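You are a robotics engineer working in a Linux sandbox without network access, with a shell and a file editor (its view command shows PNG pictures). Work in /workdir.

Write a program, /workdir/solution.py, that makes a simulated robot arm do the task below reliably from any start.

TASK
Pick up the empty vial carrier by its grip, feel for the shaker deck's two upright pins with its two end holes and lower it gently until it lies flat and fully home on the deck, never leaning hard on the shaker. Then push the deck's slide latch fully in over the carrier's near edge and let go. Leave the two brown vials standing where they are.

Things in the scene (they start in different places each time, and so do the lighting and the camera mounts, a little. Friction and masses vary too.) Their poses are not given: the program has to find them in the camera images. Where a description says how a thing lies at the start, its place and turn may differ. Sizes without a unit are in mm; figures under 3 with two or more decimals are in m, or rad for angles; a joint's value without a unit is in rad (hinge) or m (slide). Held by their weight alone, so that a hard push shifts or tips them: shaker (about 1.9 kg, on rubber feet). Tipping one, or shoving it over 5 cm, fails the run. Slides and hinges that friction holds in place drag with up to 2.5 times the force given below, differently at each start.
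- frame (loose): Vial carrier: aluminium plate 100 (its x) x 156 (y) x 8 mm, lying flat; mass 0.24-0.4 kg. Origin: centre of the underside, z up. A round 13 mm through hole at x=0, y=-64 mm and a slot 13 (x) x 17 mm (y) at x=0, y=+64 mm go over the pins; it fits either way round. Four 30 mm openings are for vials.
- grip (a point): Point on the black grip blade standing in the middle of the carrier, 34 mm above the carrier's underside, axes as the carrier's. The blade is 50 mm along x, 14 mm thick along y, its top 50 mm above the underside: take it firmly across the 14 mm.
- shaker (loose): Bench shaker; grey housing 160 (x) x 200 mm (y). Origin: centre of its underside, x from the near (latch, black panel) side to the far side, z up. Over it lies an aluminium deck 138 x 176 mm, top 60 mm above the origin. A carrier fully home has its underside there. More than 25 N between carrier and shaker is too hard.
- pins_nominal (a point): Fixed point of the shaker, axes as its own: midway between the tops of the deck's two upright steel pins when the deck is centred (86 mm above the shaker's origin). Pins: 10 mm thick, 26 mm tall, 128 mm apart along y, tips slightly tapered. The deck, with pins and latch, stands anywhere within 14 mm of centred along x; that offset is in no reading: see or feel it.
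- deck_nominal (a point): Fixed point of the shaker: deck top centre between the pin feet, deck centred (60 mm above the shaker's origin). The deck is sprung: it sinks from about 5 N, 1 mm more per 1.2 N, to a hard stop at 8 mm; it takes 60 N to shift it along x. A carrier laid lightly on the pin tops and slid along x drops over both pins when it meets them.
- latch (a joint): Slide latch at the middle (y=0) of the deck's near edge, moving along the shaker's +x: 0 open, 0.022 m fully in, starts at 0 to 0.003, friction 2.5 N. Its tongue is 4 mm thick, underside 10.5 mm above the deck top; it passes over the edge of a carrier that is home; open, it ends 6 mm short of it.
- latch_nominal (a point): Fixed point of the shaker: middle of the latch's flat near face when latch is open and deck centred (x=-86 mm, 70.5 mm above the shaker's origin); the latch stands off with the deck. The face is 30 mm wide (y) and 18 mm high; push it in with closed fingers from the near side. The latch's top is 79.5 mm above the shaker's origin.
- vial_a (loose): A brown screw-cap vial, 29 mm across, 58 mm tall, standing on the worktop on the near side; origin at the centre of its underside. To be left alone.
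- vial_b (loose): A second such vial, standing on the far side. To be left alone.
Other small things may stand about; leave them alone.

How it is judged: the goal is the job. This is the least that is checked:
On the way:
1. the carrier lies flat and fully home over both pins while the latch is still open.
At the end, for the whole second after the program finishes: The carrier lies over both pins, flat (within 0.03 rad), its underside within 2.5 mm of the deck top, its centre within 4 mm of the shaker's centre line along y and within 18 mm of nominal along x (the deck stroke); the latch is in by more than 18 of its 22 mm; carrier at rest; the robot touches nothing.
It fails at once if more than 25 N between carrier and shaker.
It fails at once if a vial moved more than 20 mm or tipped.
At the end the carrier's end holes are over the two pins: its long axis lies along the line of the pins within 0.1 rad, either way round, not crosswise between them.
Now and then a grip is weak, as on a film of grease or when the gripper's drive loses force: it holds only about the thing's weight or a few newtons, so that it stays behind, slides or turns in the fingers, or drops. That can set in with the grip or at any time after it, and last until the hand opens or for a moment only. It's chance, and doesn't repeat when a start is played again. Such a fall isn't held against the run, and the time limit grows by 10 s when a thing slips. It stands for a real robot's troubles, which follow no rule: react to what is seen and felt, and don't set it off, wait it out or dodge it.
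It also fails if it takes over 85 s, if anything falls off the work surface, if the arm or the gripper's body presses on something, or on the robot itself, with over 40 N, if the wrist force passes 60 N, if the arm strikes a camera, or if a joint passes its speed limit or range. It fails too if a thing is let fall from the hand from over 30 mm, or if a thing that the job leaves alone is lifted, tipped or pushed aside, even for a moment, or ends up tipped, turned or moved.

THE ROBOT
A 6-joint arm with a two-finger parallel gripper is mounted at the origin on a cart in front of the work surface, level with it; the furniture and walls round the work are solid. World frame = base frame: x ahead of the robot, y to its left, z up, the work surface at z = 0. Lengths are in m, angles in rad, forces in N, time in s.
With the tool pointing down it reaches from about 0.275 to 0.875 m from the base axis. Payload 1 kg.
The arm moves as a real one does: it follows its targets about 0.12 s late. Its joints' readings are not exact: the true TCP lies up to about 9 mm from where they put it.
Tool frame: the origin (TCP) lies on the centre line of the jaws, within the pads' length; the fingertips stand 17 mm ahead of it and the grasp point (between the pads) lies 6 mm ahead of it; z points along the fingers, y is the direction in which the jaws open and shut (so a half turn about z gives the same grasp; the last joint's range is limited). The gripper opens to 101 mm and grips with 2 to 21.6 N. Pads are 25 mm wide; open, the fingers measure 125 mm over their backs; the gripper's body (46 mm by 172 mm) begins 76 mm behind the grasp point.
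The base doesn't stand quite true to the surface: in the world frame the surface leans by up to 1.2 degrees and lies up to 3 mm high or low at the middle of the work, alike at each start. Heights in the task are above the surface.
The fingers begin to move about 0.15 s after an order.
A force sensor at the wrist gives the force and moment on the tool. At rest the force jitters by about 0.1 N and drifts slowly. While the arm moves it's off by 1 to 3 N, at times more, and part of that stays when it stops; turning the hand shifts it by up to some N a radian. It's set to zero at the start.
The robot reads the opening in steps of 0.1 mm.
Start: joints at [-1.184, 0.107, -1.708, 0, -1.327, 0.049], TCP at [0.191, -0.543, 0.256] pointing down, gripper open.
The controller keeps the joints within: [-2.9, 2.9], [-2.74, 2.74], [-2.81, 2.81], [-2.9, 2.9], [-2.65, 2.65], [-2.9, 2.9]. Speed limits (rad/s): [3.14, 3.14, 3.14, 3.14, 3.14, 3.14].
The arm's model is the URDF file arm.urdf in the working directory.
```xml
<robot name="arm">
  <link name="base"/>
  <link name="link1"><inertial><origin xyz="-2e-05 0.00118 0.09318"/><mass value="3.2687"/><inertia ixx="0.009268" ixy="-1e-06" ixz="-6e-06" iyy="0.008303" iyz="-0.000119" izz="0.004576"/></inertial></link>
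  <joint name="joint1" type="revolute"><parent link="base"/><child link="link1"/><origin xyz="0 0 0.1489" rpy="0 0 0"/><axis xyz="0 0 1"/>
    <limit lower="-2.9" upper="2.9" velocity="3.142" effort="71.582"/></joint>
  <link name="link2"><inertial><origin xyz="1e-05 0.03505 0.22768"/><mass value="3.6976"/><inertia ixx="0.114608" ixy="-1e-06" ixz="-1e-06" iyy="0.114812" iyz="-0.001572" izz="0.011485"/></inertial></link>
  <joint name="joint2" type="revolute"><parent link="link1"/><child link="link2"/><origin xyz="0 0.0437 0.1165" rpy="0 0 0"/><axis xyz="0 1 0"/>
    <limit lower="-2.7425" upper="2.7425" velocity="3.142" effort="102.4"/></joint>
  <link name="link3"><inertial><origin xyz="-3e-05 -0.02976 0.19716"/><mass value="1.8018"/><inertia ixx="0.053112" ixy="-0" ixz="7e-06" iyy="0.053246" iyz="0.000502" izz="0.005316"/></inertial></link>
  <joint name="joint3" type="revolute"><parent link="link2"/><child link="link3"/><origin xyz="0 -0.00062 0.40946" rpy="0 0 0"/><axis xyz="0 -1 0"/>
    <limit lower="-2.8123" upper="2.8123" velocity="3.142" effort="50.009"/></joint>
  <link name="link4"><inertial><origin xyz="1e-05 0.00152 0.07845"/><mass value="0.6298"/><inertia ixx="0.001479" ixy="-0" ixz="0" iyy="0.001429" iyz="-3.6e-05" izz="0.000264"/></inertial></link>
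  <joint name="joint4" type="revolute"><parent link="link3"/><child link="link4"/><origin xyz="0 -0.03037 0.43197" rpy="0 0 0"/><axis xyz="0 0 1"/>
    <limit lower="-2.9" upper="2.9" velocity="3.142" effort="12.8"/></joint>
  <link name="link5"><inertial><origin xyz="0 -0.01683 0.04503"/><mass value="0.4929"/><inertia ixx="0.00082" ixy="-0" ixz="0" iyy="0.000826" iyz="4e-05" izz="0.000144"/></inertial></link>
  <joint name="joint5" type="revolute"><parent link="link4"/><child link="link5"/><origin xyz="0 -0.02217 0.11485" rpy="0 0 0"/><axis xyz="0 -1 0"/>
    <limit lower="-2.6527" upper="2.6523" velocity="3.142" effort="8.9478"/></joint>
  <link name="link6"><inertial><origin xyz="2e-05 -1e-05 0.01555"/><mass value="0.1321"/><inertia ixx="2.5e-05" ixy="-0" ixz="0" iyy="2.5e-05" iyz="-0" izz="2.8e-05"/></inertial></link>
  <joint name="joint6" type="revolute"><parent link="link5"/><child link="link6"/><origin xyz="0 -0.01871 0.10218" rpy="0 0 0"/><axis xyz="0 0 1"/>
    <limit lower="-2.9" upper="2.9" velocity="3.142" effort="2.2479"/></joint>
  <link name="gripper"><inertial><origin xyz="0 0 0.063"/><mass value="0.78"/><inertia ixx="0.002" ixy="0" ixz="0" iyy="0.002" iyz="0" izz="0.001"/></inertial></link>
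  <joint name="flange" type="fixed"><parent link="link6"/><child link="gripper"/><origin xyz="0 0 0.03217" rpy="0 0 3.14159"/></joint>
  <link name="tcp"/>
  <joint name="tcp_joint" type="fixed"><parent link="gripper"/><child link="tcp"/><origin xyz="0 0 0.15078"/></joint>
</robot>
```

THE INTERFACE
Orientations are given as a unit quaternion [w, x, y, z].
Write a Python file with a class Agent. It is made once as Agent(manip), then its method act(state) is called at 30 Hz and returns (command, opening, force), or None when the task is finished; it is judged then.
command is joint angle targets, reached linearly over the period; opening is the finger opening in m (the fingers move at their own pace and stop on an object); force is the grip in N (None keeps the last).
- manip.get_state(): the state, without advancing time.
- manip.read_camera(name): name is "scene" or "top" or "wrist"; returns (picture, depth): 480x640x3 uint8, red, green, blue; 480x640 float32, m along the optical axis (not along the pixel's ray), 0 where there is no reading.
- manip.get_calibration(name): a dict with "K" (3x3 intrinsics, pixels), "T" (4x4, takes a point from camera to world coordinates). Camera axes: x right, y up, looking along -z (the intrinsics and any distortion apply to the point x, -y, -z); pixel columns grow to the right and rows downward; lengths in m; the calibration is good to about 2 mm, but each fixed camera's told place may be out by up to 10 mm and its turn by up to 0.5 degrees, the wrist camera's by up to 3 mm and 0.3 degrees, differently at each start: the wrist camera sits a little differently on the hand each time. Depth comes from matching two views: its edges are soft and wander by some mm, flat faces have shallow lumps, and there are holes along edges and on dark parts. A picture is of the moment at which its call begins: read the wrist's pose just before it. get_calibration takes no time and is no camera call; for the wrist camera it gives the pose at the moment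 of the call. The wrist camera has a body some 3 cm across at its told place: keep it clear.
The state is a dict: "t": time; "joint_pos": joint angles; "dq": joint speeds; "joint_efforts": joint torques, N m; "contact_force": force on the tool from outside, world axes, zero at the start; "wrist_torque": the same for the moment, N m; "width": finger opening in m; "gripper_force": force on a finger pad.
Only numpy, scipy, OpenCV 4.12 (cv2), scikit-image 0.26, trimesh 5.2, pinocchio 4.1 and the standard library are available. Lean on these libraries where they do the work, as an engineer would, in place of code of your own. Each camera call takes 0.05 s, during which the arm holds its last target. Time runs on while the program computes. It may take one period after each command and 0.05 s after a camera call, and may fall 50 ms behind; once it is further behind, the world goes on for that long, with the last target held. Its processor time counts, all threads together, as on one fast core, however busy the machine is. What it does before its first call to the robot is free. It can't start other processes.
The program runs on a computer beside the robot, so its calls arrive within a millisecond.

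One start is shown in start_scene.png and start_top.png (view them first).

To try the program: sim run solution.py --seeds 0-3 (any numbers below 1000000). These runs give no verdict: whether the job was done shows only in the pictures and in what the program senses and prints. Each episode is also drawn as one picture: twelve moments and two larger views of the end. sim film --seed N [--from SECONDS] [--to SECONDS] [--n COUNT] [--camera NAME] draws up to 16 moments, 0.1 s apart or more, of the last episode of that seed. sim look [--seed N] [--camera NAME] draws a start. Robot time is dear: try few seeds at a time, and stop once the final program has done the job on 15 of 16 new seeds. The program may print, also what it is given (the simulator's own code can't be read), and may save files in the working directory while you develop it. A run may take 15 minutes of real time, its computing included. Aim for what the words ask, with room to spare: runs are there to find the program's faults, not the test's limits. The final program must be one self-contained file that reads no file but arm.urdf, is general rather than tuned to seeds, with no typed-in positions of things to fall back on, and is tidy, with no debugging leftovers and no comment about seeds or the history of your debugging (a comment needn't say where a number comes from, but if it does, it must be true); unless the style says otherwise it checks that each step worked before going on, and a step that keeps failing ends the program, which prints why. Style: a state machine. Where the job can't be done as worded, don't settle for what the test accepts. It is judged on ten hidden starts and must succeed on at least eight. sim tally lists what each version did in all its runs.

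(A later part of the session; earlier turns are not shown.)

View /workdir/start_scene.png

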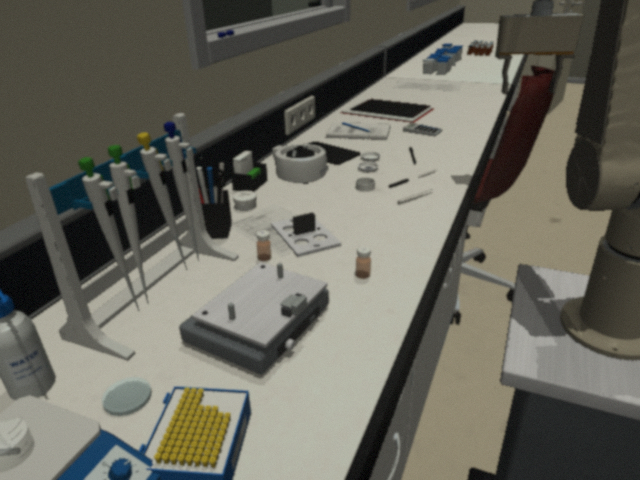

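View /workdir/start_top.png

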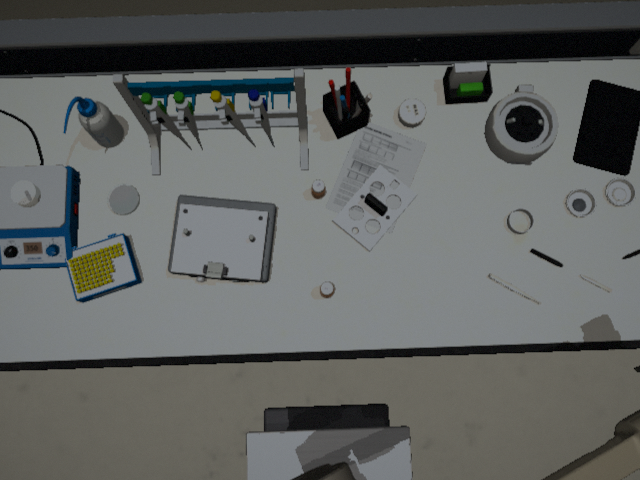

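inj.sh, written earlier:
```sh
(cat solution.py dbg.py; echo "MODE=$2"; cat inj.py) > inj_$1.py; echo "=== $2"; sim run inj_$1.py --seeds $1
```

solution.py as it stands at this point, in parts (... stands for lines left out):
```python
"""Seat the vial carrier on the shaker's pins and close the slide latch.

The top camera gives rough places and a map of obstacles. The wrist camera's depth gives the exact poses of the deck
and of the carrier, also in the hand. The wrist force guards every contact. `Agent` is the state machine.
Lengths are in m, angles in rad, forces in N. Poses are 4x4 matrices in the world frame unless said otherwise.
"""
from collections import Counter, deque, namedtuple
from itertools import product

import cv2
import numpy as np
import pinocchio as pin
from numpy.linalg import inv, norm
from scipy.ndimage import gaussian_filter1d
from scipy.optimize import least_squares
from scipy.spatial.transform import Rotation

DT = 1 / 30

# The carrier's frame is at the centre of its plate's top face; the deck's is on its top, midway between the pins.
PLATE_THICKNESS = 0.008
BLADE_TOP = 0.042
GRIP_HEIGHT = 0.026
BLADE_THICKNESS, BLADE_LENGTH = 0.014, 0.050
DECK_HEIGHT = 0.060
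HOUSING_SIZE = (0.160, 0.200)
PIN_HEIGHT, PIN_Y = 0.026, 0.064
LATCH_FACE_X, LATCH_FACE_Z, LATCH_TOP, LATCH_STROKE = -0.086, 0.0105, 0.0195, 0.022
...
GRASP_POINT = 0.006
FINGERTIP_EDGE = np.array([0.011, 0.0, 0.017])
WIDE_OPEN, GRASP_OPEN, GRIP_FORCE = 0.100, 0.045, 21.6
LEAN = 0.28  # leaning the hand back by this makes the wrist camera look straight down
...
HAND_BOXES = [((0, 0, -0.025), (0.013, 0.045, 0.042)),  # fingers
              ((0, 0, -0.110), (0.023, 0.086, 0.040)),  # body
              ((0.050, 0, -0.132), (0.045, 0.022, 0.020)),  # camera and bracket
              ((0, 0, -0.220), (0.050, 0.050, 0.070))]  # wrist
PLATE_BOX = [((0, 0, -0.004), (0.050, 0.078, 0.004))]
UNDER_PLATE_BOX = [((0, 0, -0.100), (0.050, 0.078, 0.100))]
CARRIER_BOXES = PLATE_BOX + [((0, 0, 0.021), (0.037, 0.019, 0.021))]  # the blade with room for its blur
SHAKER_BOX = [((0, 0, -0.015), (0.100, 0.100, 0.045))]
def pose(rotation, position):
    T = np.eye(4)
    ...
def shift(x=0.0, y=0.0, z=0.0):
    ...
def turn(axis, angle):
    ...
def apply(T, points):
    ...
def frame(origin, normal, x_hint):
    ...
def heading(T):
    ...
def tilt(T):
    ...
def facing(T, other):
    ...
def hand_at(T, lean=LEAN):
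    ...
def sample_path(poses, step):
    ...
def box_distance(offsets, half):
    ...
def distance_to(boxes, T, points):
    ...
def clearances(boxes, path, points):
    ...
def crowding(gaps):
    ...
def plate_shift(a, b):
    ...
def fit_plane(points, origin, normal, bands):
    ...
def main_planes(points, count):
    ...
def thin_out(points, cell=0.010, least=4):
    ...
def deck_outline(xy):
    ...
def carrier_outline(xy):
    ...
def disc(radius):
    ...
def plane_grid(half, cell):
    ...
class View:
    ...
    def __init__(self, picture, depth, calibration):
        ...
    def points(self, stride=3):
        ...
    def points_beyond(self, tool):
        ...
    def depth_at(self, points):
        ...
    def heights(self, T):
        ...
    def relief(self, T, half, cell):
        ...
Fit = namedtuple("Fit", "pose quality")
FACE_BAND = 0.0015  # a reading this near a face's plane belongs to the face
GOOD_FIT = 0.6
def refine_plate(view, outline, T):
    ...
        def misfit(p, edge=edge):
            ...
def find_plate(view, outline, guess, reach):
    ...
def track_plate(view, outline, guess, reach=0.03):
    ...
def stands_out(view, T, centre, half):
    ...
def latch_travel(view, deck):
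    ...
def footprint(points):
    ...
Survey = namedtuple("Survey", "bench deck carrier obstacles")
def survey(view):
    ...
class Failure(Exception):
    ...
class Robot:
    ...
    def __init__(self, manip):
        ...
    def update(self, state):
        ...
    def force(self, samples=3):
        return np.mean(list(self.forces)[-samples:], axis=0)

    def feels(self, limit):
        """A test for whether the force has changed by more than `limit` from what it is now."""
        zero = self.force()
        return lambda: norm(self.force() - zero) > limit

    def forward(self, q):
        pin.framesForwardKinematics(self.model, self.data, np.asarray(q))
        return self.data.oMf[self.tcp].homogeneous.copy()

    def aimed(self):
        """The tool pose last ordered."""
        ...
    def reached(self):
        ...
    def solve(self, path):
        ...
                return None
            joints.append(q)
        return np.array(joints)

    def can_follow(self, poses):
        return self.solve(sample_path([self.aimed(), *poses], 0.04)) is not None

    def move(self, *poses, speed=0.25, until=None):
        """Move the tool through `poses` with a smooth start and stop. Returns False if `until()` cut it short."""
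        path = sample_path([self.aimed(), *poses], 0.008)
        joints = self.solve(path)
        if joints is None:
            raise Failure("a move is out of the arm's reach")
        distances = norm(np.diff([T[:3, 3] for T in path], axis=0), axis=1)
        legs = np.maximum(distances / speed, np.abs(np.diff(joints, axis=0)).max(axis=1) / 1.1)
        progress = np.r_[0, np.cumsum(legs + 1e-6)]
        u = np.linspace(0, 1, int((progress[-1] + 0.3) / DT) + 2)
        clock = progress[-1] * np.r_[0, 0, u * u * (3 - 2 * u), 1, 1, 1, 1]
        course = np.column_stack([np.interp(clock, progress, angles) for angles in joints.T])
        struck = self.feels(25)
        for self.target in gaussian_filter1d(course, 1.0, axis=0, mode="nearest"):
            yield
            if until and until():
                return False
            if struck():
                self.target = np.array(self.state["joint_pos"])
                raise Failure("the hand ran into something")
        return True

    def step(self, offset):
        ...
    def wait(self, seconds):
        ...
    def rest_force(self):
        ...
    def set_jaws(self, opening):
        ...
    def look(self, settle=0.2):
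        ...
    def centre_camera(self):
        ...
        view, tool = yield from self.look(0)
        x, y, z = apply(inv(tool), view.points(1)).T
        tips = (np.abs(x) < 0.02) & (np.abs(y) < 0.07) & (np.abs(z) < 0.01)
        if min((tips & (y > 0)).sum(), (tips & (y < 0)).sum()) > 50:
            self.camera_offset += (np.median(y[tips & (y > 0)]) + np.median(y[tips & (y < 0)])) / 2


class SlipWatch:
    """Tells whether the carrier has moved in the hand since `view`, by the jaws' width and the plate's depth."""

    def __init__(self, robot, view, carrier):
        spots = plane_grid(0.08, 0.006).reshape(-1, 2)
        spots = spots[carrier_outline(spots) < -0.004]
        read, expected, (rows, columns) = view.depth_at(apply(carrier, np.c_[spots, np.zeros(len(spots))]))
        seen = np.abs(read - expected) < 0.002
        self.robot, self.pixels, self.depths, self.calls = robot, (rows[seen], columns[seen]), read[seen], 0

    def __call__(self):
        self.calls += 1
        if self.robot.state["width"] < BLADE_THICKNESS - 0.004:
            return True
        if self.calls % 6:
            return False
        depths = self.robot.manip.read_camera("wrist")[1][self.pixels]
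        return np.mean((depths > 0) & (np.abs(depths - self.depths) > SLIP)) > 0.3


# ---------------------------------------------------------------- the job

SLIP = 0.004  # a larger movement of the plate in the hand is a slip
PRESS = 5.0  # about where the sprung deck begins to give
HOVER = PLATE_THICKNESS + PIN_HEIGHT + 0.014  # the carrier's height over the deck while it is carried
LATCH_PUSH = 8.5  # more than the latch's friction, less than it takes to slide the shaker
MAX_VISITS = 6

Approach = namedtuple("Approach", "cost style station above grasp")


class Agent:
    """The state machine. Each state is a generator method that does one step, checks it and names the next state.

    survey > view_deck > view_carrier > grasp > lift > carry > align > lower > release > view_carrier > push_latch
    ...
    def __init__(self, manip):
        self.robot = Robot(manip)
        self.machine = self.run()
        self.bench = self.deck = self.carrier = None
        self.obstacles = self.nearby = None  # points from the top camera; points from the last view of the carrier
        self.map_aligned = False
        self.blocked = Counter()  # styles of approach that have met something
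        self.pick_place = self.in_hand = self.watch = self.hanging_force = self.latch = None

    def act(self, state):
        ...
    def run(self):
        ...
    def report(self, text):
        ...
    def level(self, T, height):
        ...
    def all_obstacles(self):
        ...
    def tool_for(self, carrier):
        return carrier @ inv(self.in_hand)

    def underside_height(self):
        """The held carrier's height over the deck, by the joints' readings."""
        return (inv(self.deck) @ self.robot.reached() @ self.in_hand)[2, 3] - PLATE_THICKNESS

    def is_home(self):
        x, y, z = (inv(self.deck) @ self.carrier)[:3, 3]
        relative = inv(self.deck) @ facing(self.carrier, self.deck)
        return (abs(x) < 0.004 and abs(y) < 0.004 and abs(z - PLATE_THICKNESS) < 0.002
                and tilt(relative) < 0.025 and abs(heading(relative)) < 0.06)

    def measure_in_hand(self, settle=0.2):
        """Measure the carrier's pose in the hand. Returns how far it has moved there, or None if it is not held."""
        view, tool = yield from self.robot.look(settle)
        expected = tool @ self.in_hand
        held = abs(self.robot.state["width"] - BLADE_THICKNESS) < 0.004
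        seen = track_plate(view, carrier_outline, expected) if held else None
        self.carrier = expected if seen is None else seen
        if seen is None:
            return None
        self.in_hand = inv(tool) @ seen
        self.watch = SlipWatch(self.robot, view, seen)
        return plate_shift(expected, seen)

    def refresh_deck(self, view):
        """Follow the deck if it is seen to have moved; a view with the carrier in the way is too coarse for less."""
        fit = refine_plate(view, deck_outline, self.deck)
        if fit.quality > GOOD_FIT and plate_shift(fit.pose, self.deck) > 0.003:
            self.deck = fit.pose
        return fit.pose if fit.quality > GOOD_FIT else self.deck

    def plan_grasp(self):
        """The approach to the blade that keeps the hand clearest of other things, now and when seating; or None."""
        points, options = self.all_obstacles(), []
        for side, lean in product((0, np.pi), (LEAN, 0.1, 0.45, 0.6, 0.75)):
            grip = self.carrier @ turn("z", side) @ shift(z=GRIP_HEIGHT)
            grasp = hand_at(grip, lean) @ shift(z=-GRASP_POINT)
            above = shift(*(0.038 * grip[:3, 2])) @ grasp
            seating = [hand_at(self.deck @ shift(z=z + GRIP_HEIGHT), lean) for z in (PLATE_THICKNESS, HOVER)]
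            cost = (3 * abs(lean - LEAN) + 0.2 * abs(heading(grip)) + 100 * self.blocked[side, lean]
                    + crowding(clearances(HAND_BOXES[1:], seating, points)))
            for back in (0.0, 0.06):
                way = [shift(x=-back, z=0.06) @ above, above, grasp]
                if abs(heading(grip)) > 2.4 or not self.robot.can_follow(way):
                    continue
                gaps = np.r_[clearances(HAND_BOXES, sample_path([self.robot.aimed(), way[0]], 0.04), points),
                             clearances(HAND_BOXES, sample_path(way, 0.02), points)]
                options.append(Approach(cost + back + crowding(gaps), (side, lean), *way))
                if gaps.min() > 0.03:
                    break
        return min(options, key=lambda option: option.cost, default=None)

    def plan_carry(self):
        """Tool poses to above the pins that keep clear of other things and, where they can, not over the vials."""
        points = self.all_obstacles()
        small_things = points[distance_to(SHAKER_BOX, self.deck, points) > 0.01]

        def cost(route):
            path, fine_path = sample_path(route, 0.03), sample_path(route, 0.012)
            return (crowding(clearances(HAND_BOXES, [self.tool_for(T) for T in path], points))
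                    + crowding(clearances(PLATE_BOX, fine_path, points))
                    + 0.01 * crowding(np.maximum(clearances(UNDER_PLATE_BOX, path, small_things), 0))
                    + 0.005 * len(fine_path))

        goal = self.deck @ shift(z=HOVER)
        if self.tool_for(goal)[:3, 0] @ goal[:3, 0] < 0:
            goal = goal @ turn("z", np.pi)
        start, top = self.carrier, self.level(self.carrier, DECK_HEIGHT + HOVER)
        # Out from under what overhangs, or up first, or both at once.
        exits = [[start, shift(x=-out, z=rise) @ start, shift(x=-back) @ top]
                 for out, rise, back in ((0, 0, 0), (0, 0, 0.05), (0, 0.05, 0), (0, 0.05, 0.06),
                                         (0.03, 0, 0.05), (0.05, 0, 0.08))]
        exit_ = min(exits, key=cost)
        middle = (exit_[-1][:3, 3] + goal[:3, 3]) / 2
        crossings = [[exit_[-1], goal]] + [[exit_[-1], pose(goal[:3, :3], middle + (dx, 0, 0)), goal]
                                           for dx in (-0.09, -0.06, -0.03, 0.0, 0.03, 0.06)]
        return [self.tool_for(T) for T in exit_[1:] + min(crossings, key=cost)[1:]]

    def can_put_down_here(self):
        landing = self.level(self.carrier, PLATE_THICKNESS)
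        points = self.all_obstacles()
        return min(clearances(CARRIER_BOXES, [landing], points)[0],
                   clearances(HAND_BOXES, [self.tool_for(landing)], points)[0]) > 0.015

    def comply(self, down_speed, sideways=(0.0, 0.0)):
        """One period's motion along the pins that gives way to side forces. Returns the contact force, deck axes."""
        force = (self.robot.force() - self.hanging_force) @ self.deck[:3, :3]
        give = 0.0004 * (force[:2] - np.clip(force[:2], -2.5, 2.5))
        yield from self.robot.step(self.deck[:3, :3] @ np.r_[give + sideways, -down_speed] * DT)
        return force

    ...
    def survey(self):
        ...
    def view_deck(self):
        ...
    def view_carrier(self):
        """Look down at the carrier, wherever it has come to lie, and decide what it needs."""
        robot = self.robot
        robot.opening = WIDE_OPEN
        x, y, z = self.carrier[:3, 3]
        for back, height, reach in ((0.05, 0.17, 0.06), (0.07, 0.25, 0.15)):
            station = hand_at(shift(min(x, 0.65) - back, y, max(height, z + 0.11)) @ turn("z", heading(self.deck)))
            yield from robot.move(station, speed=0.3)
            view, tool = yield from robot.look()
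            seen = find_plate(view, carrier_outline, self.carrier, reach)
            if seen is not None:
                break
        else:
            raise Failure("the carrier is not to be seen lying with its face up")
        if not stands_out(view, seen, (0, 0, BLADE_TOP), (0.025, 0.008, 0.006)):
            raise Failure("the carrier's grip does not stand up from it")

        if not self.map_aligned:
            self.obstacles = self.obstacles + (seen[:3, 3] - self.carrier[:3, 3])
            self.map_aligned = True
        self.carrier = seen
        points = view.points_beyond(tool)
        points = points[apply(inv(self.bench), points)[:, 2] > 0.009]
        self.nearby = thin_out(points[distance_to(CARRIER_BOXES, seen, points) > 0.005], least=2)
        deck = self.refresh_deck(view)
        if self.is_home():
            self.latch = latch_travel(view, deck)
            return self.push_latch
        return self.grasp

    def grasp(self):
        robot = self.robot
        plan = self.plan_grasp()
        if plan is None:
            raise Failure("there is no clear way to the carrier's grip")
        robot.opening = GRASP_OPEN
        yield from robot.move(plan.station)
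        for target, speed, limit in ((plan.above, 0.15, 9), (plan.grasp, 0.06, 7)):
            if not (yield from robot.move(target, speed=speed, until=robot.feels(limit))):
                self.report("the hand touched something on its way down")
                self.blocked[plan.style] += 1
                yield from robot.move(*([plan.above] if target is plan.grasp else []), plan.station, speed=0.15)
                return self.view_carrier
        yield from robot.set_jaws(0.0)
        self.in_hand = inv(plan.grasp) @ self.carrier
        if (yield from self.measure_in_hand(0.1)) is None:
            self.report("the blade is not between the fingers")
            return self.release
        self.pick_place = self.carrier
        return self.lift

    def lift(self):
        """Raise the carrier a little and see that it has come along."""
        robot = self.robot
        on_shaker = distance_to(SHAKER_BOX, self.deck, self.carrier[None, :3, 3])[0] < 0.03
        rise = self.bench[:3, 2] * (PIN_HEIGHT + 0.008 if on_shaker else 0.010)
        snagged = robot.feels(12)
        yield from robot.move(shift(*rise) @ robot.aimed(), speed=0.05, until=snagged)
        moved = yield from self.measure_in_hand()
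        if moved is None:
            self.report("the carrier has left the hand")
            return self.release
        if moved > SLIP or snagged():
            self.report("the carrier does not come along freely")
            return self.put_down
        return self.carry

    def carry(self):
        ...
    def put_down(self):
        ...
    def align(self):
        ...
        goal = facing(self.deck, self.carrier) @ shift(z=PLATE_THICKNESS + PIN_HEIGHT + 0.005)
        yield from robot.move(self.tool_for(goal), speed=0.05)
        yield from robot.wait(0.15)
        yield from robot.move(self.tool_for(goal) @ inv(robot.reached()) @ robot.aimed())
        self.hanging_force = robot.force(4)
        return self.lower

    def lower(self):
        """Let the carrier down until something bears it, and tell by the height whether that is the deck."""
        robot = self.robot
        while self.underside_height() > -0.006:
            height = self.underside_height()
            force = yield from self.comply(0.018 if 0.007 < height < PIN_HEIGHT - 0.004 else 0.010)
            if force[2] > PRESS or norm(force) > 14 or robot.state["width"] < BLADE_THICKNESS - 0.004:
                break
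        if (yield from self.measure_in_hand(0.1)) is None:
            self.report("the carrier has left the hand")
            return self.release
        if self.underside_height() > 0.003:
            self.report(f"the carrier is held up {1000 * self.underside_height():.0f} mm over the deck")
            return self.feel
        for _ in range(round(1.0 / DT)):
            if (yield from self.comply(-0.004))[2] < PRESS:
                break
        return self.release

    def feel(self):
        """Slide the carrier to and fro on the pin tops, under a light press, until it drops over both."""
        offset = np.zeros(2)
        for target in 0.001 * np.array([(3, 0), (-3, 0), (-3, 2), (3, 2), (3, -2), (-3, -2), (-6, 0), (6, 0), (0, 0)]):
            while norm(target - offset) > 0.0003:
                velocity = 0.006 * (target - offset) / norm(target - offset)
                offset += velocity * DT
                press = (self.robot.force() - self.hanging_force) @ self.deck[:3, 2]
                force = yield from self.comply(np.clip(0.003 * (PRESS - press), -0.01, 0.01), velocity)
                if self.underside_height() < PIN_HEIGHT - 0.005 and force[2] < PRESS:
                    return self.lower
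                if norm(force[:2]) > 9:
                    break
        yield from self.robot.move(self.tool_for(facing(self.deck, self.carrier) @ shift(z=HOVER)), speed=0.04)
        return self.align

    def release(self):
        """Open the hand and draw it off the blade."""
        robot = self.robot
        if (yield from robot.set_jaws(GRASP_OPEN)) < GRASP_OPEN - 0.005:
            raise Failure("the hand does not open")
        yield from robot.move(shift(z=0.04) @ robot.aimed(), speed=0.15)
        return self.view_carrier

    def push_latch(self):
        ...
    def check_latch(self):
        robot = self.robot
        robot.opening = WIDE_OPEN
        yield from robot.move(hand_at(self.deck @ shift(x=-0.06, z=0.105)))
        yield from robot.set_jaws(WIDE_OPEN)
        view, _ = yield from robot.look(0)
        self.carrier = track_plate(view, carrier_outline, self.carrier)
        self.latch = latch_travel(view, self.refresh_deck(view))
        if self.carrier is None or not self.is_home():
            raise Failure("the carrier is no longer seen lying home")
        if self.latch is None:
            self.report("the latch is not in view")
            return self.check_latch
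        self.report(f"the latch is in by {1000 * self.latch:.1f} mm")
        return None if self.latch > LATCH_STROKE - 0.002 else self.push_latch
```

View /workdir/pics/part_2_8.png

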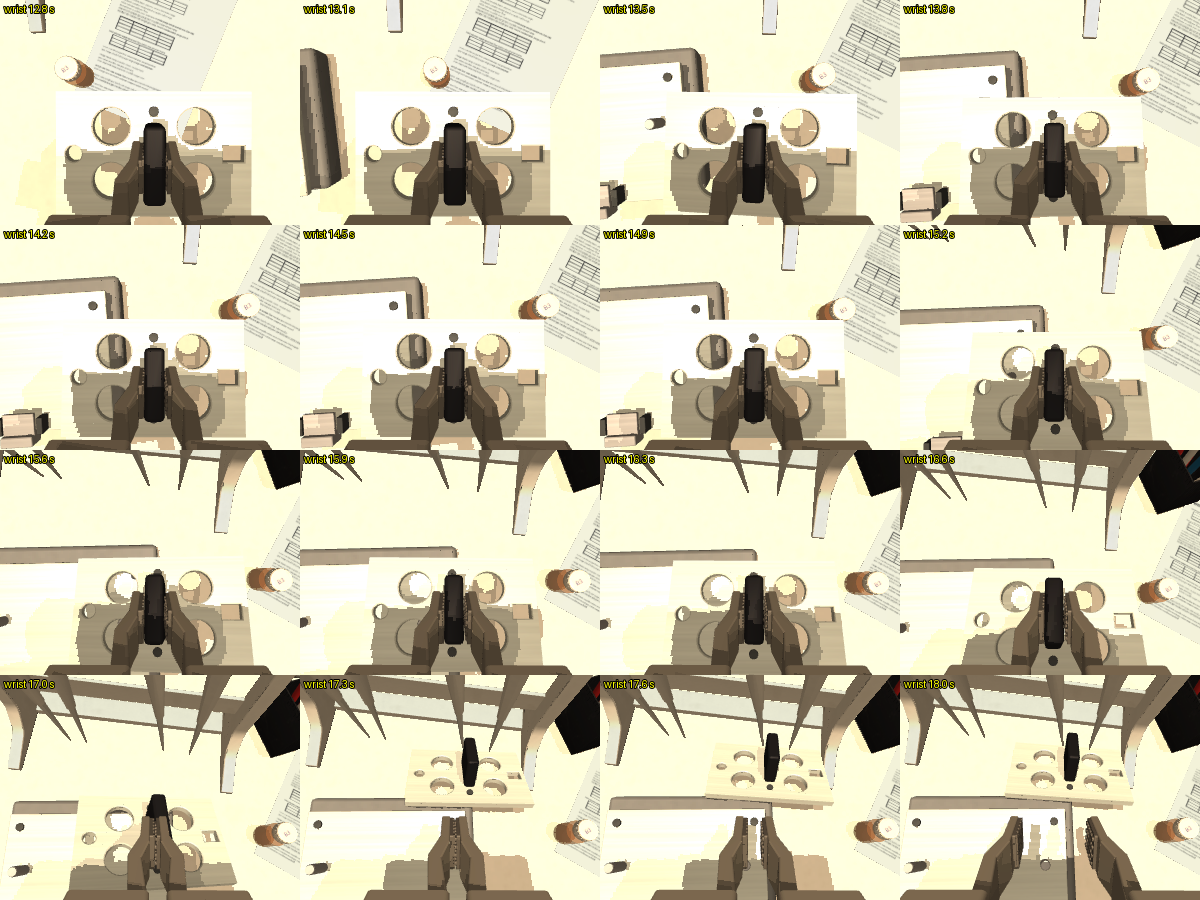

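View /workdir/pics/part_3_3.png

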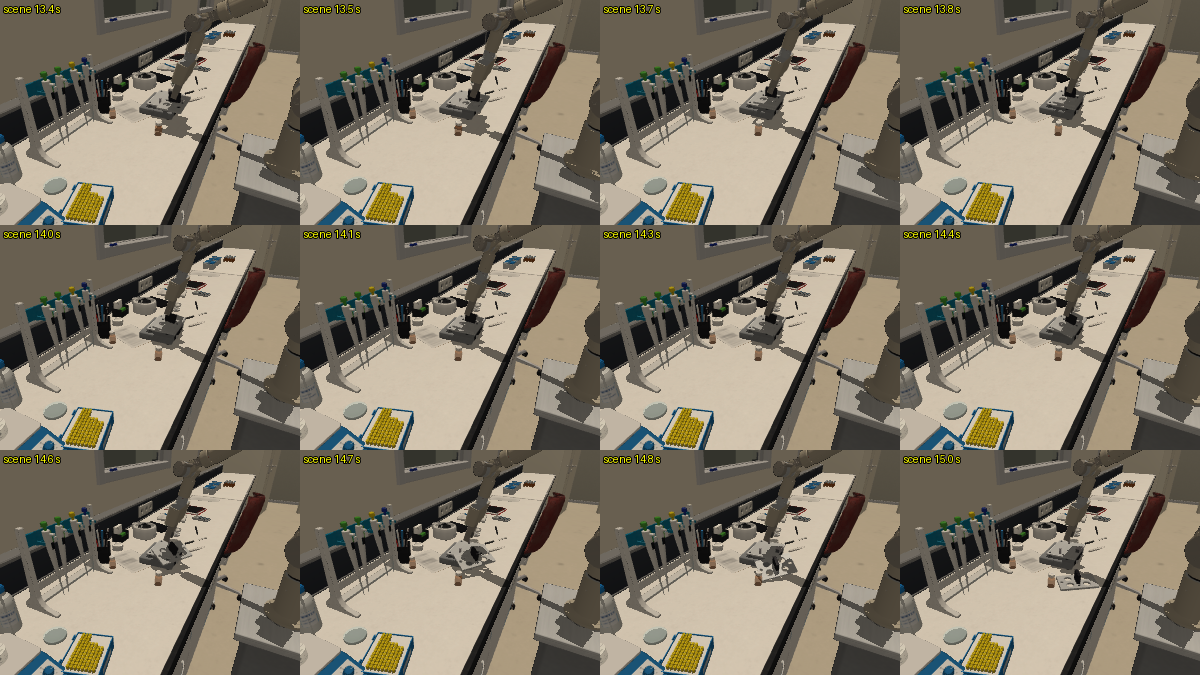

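```bash
cd /workdir; python3 - <<'E'
s=open('p2.py').read()
def rep(a,b,new):
    global s
    i=s.index(a);j=s.index(b,i);s=s[:i]+new+s[j:]
def sub(a,b):
    global s
    assert a in s,a
    s=s.replace(a,b)
rep("    def move(self","    def step(",'''    def move(self, *poses, speed=0.25, until=None, watch=None):
        """Move the tool through `poses` with a smooth start and stop.

        Returns False if it was cut short, by the test `until()` or by the SlipWatch `watch`.
        """
        path = sample_path([self.aimed(), *poses], 0.008)
        joints = self.solve(path)
        if joints is None:
            raise Failure("a move is out of the arm's reach")
        distances = norm(np.diff([T[:3, 3] for T in path], axis=0), axis=1)
        legs = np.maximum(distances / speed, np.abs(np.diff(joints, axis=0)).max(axis=1) / JOINT_SPEED)
        progress = np.r_[0, np.cumsum(legs + 1e-6)]
        u = np.linspace(0, 1, int((progress[-1] + 0.3) / DT) + 2)
        margin = 8 if watch else 3  # periods over which corners are rounded off
        clock = progress[-1] * np.pad(u * u * (3 - 2 * u), margin, mode="edge")
        course = gaussian_filter1d(make_interp_spline(progress, joints, k=1)(clock), margin / 3, axis=0, mode="nearest")
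        target_at = make_interp_spline(np.arange(len(course)), course, k=1)

        struck, tick, phases = self.feels(25), 0.0, cycle(range(7))
        while tick < len(course) - 1:
            phase = next(phases) if watch else 0
            # A picture holds the target still; longer strides before and after it keep the arm's pace even.
            tick = min(tick + 1 + (phase >= 5) * PICTURE_TIME / 2 / DT, len(course) - 1)
            self.target = target_at(tick)
            yield
            if watch and (watch.feels_slip() or phase == 5 and watch.sees_slip()):
                return False
            if struck():
                self.target = np.array(self.state["joint_pos"])
                raise Failure("the hand ran into something")
            if until and until():
                self.target = np.array(self.state["joint_pos"])
                return False
        return True

''')
rep("class SlipWatch","# ---------------------------------------------------------------- the job",'''class SlipWatch:
    """Tells whether the grip on the carrier, as seen in `view`, has since given way."""

    def __init__(self, robot, view, carrier):
        spots = plane_grid(0.08, 0.006).reshape(-1, 2)
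        spots = spots[carrier_outline(spots) < -0.004]
        read, expected, (rows, columns) = view.depth_at(apply(carrier, np.c_[spots, np.zeros(len(spots))]))
        seen = np.abs(read - expected) < 0.002
        self.robot, self.pixels, self.depths = robot, (rows[seen], columns[seen]), read[seen]

    def feels_slip(self):
        return not self.robot.holds_blade() or self.robot.state["gripper_force"] < GRIP_FORCE / 2

    def sees_slip(self):
        depths = self.robot.manip.read_camera("wrist")[1][self.pixels]
        return np.sum((depths > 0) & (np.abs(depths - self.depths) > SLIP)) > 0.3 * len(depths)


''')
sub('''    def forward(self, q):''','''    def holds_blade(self):
        """Whether the jaws stand as they do on the blade, which may sit askew."""
        return BLADE_THICKNESS - 0.004 < self.state["width"] < BLADE_THICKNESS + 0.012

    def forward(self, q):''')
sub('''        held = abs(self.robot.state["width"] - BLADE_THICKNESS) < 0.004
        seen = track_plate(view, carrier_outline, expected) if held else None
''','''        seen = track_plate(view, carrier_outline, expected) if self.robot.holds_blade() else None
''')
sub('''        if seen is None:
            return None
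''','''        if seen is None:
            self.report("the carrier is not in the hand")
            return None
''')
import re
s=re.sub(r' +self.report\("the (carrier has left the hand|blade is not between the fingers)"\)\n','',s)
sub('robot.state["width"] < BLADE_THICKNESS - 0.004:\n                break','not robot.holds_blade():\n                break')
sub("PIN_HEIGHT + 0.014","PIN_HEIGHT + 0.022")
rep("    def is_home(self)","    def measure_in_hand",'''    def is_home(self, deck):
        relative = inv(deck) @ facing(self.carrier, deck)
        x, y, z = relative[:3, 3]
        return (abs(x) < 0.004 and abs(y) < 0.004 and abs(z - PLATE_THICKNESS) < 0.002
                and tilt(relative) < 0.025 and abs(heading(relative)) < 0.06)

''')
sub("if self.is_home():","if self.is_home(deck):")
sub('''        self.latch = latch_travel(view, self.refresh_deck(view))
        if self.carrier is None or not self.is_home():''','''        deck = self.refresh_deck(view)
        self.latch = latch_travel(view, deck)
        if self.carrier is None or not self.is_home(deck):''')
sub('''        """Follow the deck if it is seen to have moved; a view with the carrier in the way is too coarse for less."""''',
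'''        """The deck's pose in a view where the carrier may hide part of it; kept only if the deck has clearly moved."""''')
rep("    def plan_grasp","    def plan_carry",'''    def plan_grasp(self):
        """The approach to the blade that keeps the hand clearest of other things, now and when seating; or None."""
        points, options = self.all_obstacles(), []
        for side, lean in product((0, np.pi), (LEAN, -0.15, 0.1, 0.45, 0.6, 0.8, 1.0)):
            grip = self.carrier @ turn("z", side) @ shift(z=GRIP_HEIGHT)
            if abs(heading(grip)) > 2.4:
                continue
            grasp = hand_at(grip, lean) @ shift(z=-GRASP_POINT)
            above = grasp @ shift(z=-BLADE_CLEAR)
            seating = [hand_at(self.deck @ shift(z=z + GRIP_HEIGHT), lean) for z in (PLATE_THICKNESS, HOVER)]
            cost = (3 * abs(lean - LEAN) + 0.2 * abs(heading(grip)) + 100 * self.blocked[side, lean]
                    + crowding(clearances(HAND_BOXES[1:], seating, points)))
            for back in (0.0, 0.06):
                way = [shift(x=-back, z=0.06) @ above, above, grasp]
                transit = clearances(HAND_BOXES, sample_path([self.robot.aimed(), way[0]], 0.03), points)
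                descent = clearances(HAND_BOXES, sample_path(way, 0.015), points)
                if transit.min() > 0.005 and descent.min() > -0.002 and self.robot.can_follow(way):
                    total = cost + back + crowding(transit) + crowding(descent)
                    options.append(Approach(total, (side, lean), descent.min(), *way))
                    if descent.min() > 0.03:
                        break
        return min(options, key=lambda option: option.cost, default=None)

    def over_pins(self, height):
        """The held carrier's pose square over the pins, turned so that the camera is on the far side."""
        goal = self.deck @ shift(z=height)
        return goal if self.tool_for(goal)[:3, 1] @ goal[:3, 1] < 0 else goal @ turn("z", np.pi)

''')
sub('"cost style station','"cost style gap station')
sub('"""Tool poses to above the pins','"""Carrier poses to above the pins')
rep("        goal = self.deck @ shift(z=HOVER)","        # Out from",'''        start, top, goal = self.carrier, self.level(self.carrier, DECK_HEIGHT + HOVER), self.over_pins(HOVER)
''')
sub("return [self.tool_for(T) for T in exit_[1:] + min(crossings, key=cost)[1:]]","return exit_ + min(crossings, key=cost)[1:]")
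rep("    def can_put_down_here","    def comply",'''    def nearest_landing(self, route):
        """The free place on the bench under `route` that is nearest the carrier; None if the pins are nearer."""
        def distance(T):
            return norm((T - self.carrier)[:2, 3])

        points = self.all_obstacles()
        for T in sorted(sample_path(route, 0.015), key=distance):
            if distance(T) > distance(self.deck):
                break
            column = [self.level(T, PLATE_THICKNESS + height) for height in (0.0, 0.03, 0.06)]
            if min(clearances(PLATE_BOX, column, points).min(),
                   clearances(HAND_BOXES, [self.tool_for(T) for T in column], points).min()) > 0.012:
                return column[0]
        return None

''')
sub("((plan.above, 0.15, 9), (plan.grasp, 0.06, 7))","((plan.above, 0.15 if plan.gap > 0.02 else 0.05, 8), (plan.grasp, 0.06, 7))")
sub("self.pick_place = self.carrier\n","self.landing = self.carrier\n")
rep("        if moved > SLIP or snagged()","    def lower(",'''        if moved > SLIP or snagged() or self.watch.feels_slip():
            self.report("the carrier does not come along as it should")
            return self.put_down
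        return self.carry

    def carry(self):
        """Take the carrier to above the pins. If it slips, make for the nearest place where it can be set down."""
        robot, route = self.robot, self.plan_carry()
        if (yield from robot.move(*map(self.tool_for, route[1:]), speed=0.2, watch=self.watch)):
            return self.align
        self.report("the grip is giving way")
        if (yield from self.measure_in_hand(0.15)) is None:
            return self.release
        self.landing = self.nearest_landing(route)
        goal = self.over_pins(HOVER) if self.landing is None else self.landing
        # Over the shaker or a vial the carrier has to regain the height it has lost.
        height = (inv(self.bench) @ self.carrier)[2, 3]
        if norm((goal - self.carrier)[:2, 3]) > 0.02 and height > DECK_HEIGHT:
            height = max(height, DECK_HEIGHT + HOVER - 0.005)
        raised = shift(z=self.level(self.carrier, height)[2, 3] - self.carrier[2, 3]) @ robot.aimed()
        yield from robot.move(raised, self.tool_for(self.level(goal, height)), speed=0.15, until=robot.feels(10))
        return self.align if self.landing is None else self.put_down

    def put_down(self):
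        """Set a badly held carrier down on its landing place, to take a new grip."""
        robot, resting = self.robot, self.tool_for(self.landing)
        if robot.aimed()[2, 3] > resting[2, 3] + 0.015:
            yield from robot.move(shift(z=0.010) @ resting, speed=0.12, until=robot.feels(7))
        yield from robot.move(shift(z=-0.002) @ resting, speed=0.025, until=robot.feels(PRESS))
        self.carrier = self.landing
        return self.release

    def align(self):
        """Bring the end holes square over the pins, just above their tops, and look again until they are."""
        robot, underside = self.robot, shift(z=-PLATE_THICKNESS)
        for attempt in range(4):
            if (yield from self.measure_in_hand()) is None:
                return self.release
            holes, goal = self.carrier @ underside, self.over_pins(PIN_HEIGHT + 0.005)
            if attempt > 0:
                # A carrier that has tilted again hangs by its weight; turning the hand would not level it.
                goal = goal @ pose((inv(frame(holes[:3, 3], goal[:3, 2], holes[:3, 0])) @ holes)[:3, :3], 0)
                ends = np.array([[0, -PIN_Y, 0], [0, PIN_Y, 0]])
                if norm((apply(goal, ends) - apply(holes, ends))[:, :2], axis=1).max() < 0.0008:
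                    break
            far = norm((goal - holes)[:2, 3]) > 0.01
            way = [shift(z=0.015) @ goal] * int(far) + [goal]
            yield from robot.move(*(T @ inv(holes) @ robot.aimed() for T in way), speed=0.06, until=robot.feels(7))
        self.hanging_force = yield from robot.rest_force()
        return self.lower

''')
sub("self.pick_place = self.in_hand","self.landing = self.in_hand")
sub("        offset = np.zeros(2)\n","        offset, caught_at = np.zeros(2), self.underside_height()\n")
sub("self.underside_height() < PIN_HEIGHT - 0.005 and force[2] < PRESS","self.underside_height() < caught_at - 0.003 and force[2] < PRESS")
sub("self.tool_for(facing(self.deck, self.carrier) @ shift(z=HOVER)), speed=0.04)","self.tool_for(self.over_pins(HOVER)), speed=0.04, until=self.robot.feels(15))")
sub("robot.move(shift(z=0.04) @ robot.aimed(), speed=0.15)","robot.move(robot.aimed() @ shift(z=-BLADE_CLEAR), speed=0.15)")
sub("SLIP = 0.004  # a larger movement of the plate in the hand is a slip\n","BLADE_CLEAR = 0.045  # drawn back this far from the grasp, the fingers are off the blade\n")
open('p2.py','w').write(s)
s=open('p1.py').read()
sub("DT = 1 / 30\n","DT = 1 / 30\nPICTURE_TIME = 0.05\nJOINT_SPEED = 1.1  # mean speed of the fastest joint in a move, rad/s\nSLIP = 0.004  # a larger movement of the plate in the hand is a slip\n")
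sub("from itertools import product","from itertools import cycle, product")
sub("from scipy.ndimage","from scipy.interpolate import make_interp_spline\nfrom scipy.ndimage")
open('p1.py','w').write(s)
E
cat p1.py p2.py > solution.py; sh inj.sh 8 "('weak',.3)";sh inj.sh 3 "('weak',.09)"; sh inj.sh 7 "('weak','lift')"
```

```text
=== ('weak',.3)
seed 8: ran (64.51 s, 1.77 s of it while the program computed)
  peaks (forces smoothed over 0.04 s; joint_speed as a share of its limit): {'wrist_N': 10.89, 'joint_speed': 0.43}
  printed:
      0.0 s  survey
      0.0 s  view_deck
    ID 46309751 camoff -1.2 [0.554 0.197] [ 0.528 -0.25 ] 3.0
      3.5 s  view_carrier
      5.9 s  grasp
            moved 0.9 hand [-7.7  0.1 31.6] rel [ -77.7 -449.   -52.4] -0.216 0.008 w 0.013938 21.6
      9.7 s  lift
            moved 0.8 hand [-7.9  0.1 32.1] rel [ -78.5 -448.8  -43.9] -0.214 0.011 w 0.013938 21.6
     10.7 s  carry
     11.0 s  the grip is giving way
            moved 11.2 hand [-13.5   0.1  41.4] rel [ -79.6 -449.4  -52.4] -0.218 0.008 w 0.013837 21.6
     11.9 s  put_down
     12.5 s  release
     13.9 s  view_carrier
     14.9 s  grasp
            moved 0.8 hand [-7.6  0.  31.5] rel [ -78.8 -450.3  -52.4] -0.216 0.009 w 0.013938 21.6
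     18.8 s  lift
            moved 0.2 hand [-7.6  0.1 31.6] rel [ -79.6 -450.1  -43.4] -0.215 0.011 w 0.013938 21.6
     19.8 s  carry
       INJECT 21.7667
     21.8 s  the grip is giving way
            moved 1.3 hand [-7.8 -0.2 31.8] rel [ -43.7 -245.8   56.9] -0.02 0.019 w 0.01414 2.0
     22.6 s  put_down
     24.7 s  release
     26.1 s  view_carrier
     27.1 s  grasp
            moved 1.1 hand [-7.8  0.1 31.8] rel [ -41.4 -235.4  -51.9] -0.024 0.007 w 0.013938 21.6
     30.9 s  lift
            moved 0.2 hand [-7.9  0.2 31.8] rel [ -42.5 -235.4  -42.8] -0.023 0.009 w 0.013938 21.6
     31.9 s  carry
     32.5 s  the grip is giving way
            moved 5.8 hand [-10.3   0.4  36.1] rel [ -57.2 -234.   -47.4] -0.026 0.01 w 0.013938 21.6
     33.3 s  put_down
     34.0 s  release
     35.5 s  view_carrier
     36.5 s  grasp
            moved 1.2 hand [-7.7  0.2 31.8] rel [ -51.  -235.1  -51.9] -0.023 0.007 w 0.013938 21.6
     40.3 s  lift
            moved 0.4 hand [-7.8  0.2 31.8] rel [ -52.1 -235.1  -42.8] -0.025 0.009 w 0.013938 21.6
     41.3 s  carry
     44.2 s  align
            moved 0.4 hand [-7.7  0.1 31.8] rel [ 0.  -0.2 56. ] 0.003 0.001 w 0.013938 21.6
            moved 0.3 hand [-7.8  0.1 31.8] rel [ 0.3  0.4 39.3] -0.002 0.001 w 0.013938 21.6
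     45.8 s  lower
            moved 0.2 hand [-7.8  0.  31.8] rel [ 2.8  1.  32.3] 0.0 0.006 w 0.013938 21.6
     46.9 s  the carrier is held up 24 mm over the deck
     46.9 s  feel
     49.5 s  lower
            moved 0.3 hand [-7.8  0.2 31.8] rel [0.5 3.3 6.8] -0.002 0.004 w 0.013938 21.6
     52.1 s  release
     53.6 s  view_carrier
     54.5 s  push_latch
     62.0 s  check_latch
     63.0 s  the latch is in by 21.3 mm
     63.0 s  done: the carrier is home and the latch is in
seed 8 drawn, picture: /workdir/pics/film_26_8.png
1 run
=== ('weak',.09)
seed 3: ran (32.36 s, 0.76 s of it while the program computed)
  peaks (forces smoothed over 0.04 s; joint_speed as a share of its limit): {'wrist_N': 10.22, 'joint_speed': 0.57}
  printed:
      0.0 s  survey
      0.0 s  view_deck
    ID 09032398 camoff 0.2 [ 0.529 -0.21 ] [0.466 0.123] 2.13
      2.4 s  view_carrier
      4.4 s  grasp
            moved 1.8 hand [-8.  -0.2 32.4] rel [-48.4 339.3 -52.1] -1.038 0.01 w 0.013938 21.6
      9.2 s  lift
            moved 0.2 hand [-8.  -0.1 32.3] rel [-49.3 338.7 -42.7] -1.039 0.007 w 0.013938 21.6
     10.2 s  carry
       INJECT 13.2583
     13.3 s  the grip is giving way
            moved 0.9 hand [-8.  -0.1 32.7] rel [-42.8  63.1  57.6] 0.003 0.008 w 0.014039000000000001 2.0
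     14.5 s  align
            moved 0.1 hand [-7.9 -0.2 32.7] rel [-0.3  0.4 57.3] -0.0 0.002 w 0.014039000000000001 2.0
            moved 0.1 hand [-7.9 -0.2 32.8] rel [ 0.6 -0.4 39.6] -0.0 0.002 w 0.014039000000000001 2.0
     16.1 s  lower
            moved 1.4 hand [-8.4 -0.3 31.8] rel [ 1.5 -0.6  6.8] 0.002 0.001 w 0.014039000000000001 2.0
     20.1 s  release
     21.6 s  view_carrier
     22.5 s  push_latch
     29.8 s  check_latch
     30.9 s  the latch is in by 22.3 mm
     30.9 s  done: the carrier is home and the latch is in
seed 3 drawn, picture: /workdir/pics/film_27_3.png
1 run
=== ('weak','lift')
seed 7: ran (39.71 s, 1.64 s of it while the program computed)
  peaks (forces smoothed over 0.04 s; joint_speed as a share of its limit): {'wrist_N': 10.29, 'joint_speed': 0.33}
  printed:
      0.0 s  survey
      0.0 s  view_deck
    ID 95686735 camoff -0.7 [ 0.532 -0.179] [0.576 0.101] 0.31
      2.6 s  view_carrier
      4.4 s  grasp
            moved 2.3 hand [-7.9 -0.  32.9] rel [ 13.2 286.2 -51.8] 0.398 0.005 w 0.013938 21.6
      8.7 s  lift
       INJECT 8.65
            moved 9.1 hand [-11.2  -0.   41.2] rel [ 11.1 285.8 -51.7] 0.402 0.005 w 0.013938 2.0
      9.6 s  the carrier does not come along as it should
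      9.6 s  put_down
     10.5 s  release
     12.0 s  view_carrier
     13.3 s  grasp
            moved 2.2 hand [-7.8 -0.2 32.9] rel [ 15.2 287.7 -51.8] 0.396 0.005 w 0.013938 21.6
     17.5 s  lift
            moved 0.1 hand [-7.8 -0.2 32.9] rel [ 13.7 287.4 -43.1] 0.397 0.005 w 0.013938 21.6
     18.5 s  carry
     21.5 s  align
            moved 0.3 hand [-7.9 -0.2 32.9] rel [-0.2  0.4 56. ] -0.002 0.001 w 0.013938 21.6
            moved 0.2 hand [-7.9 -0.2 33. ] rel [ 0.4 -0.5 39.2] -0.002 0.001 w 0.013938 21.6
     23.1 s  lower
            moved 0.5 hand [-7.9 -0.3 32.9] rel [ 1.5 -0.6  5.1] 0.002 0.001 w 0.013938 21.6
     27.2 s  release
     28.6 s  view_carrier
     29.5 s  push_latch
     37.1 s  check_latch
     38.2 s  the latch is in by 22.5 mm
     38.2 s  done: the carrier is home and the latch is in
seed 7 drawn, picture: /workdir/pics/film_28_7.png
1 run
```

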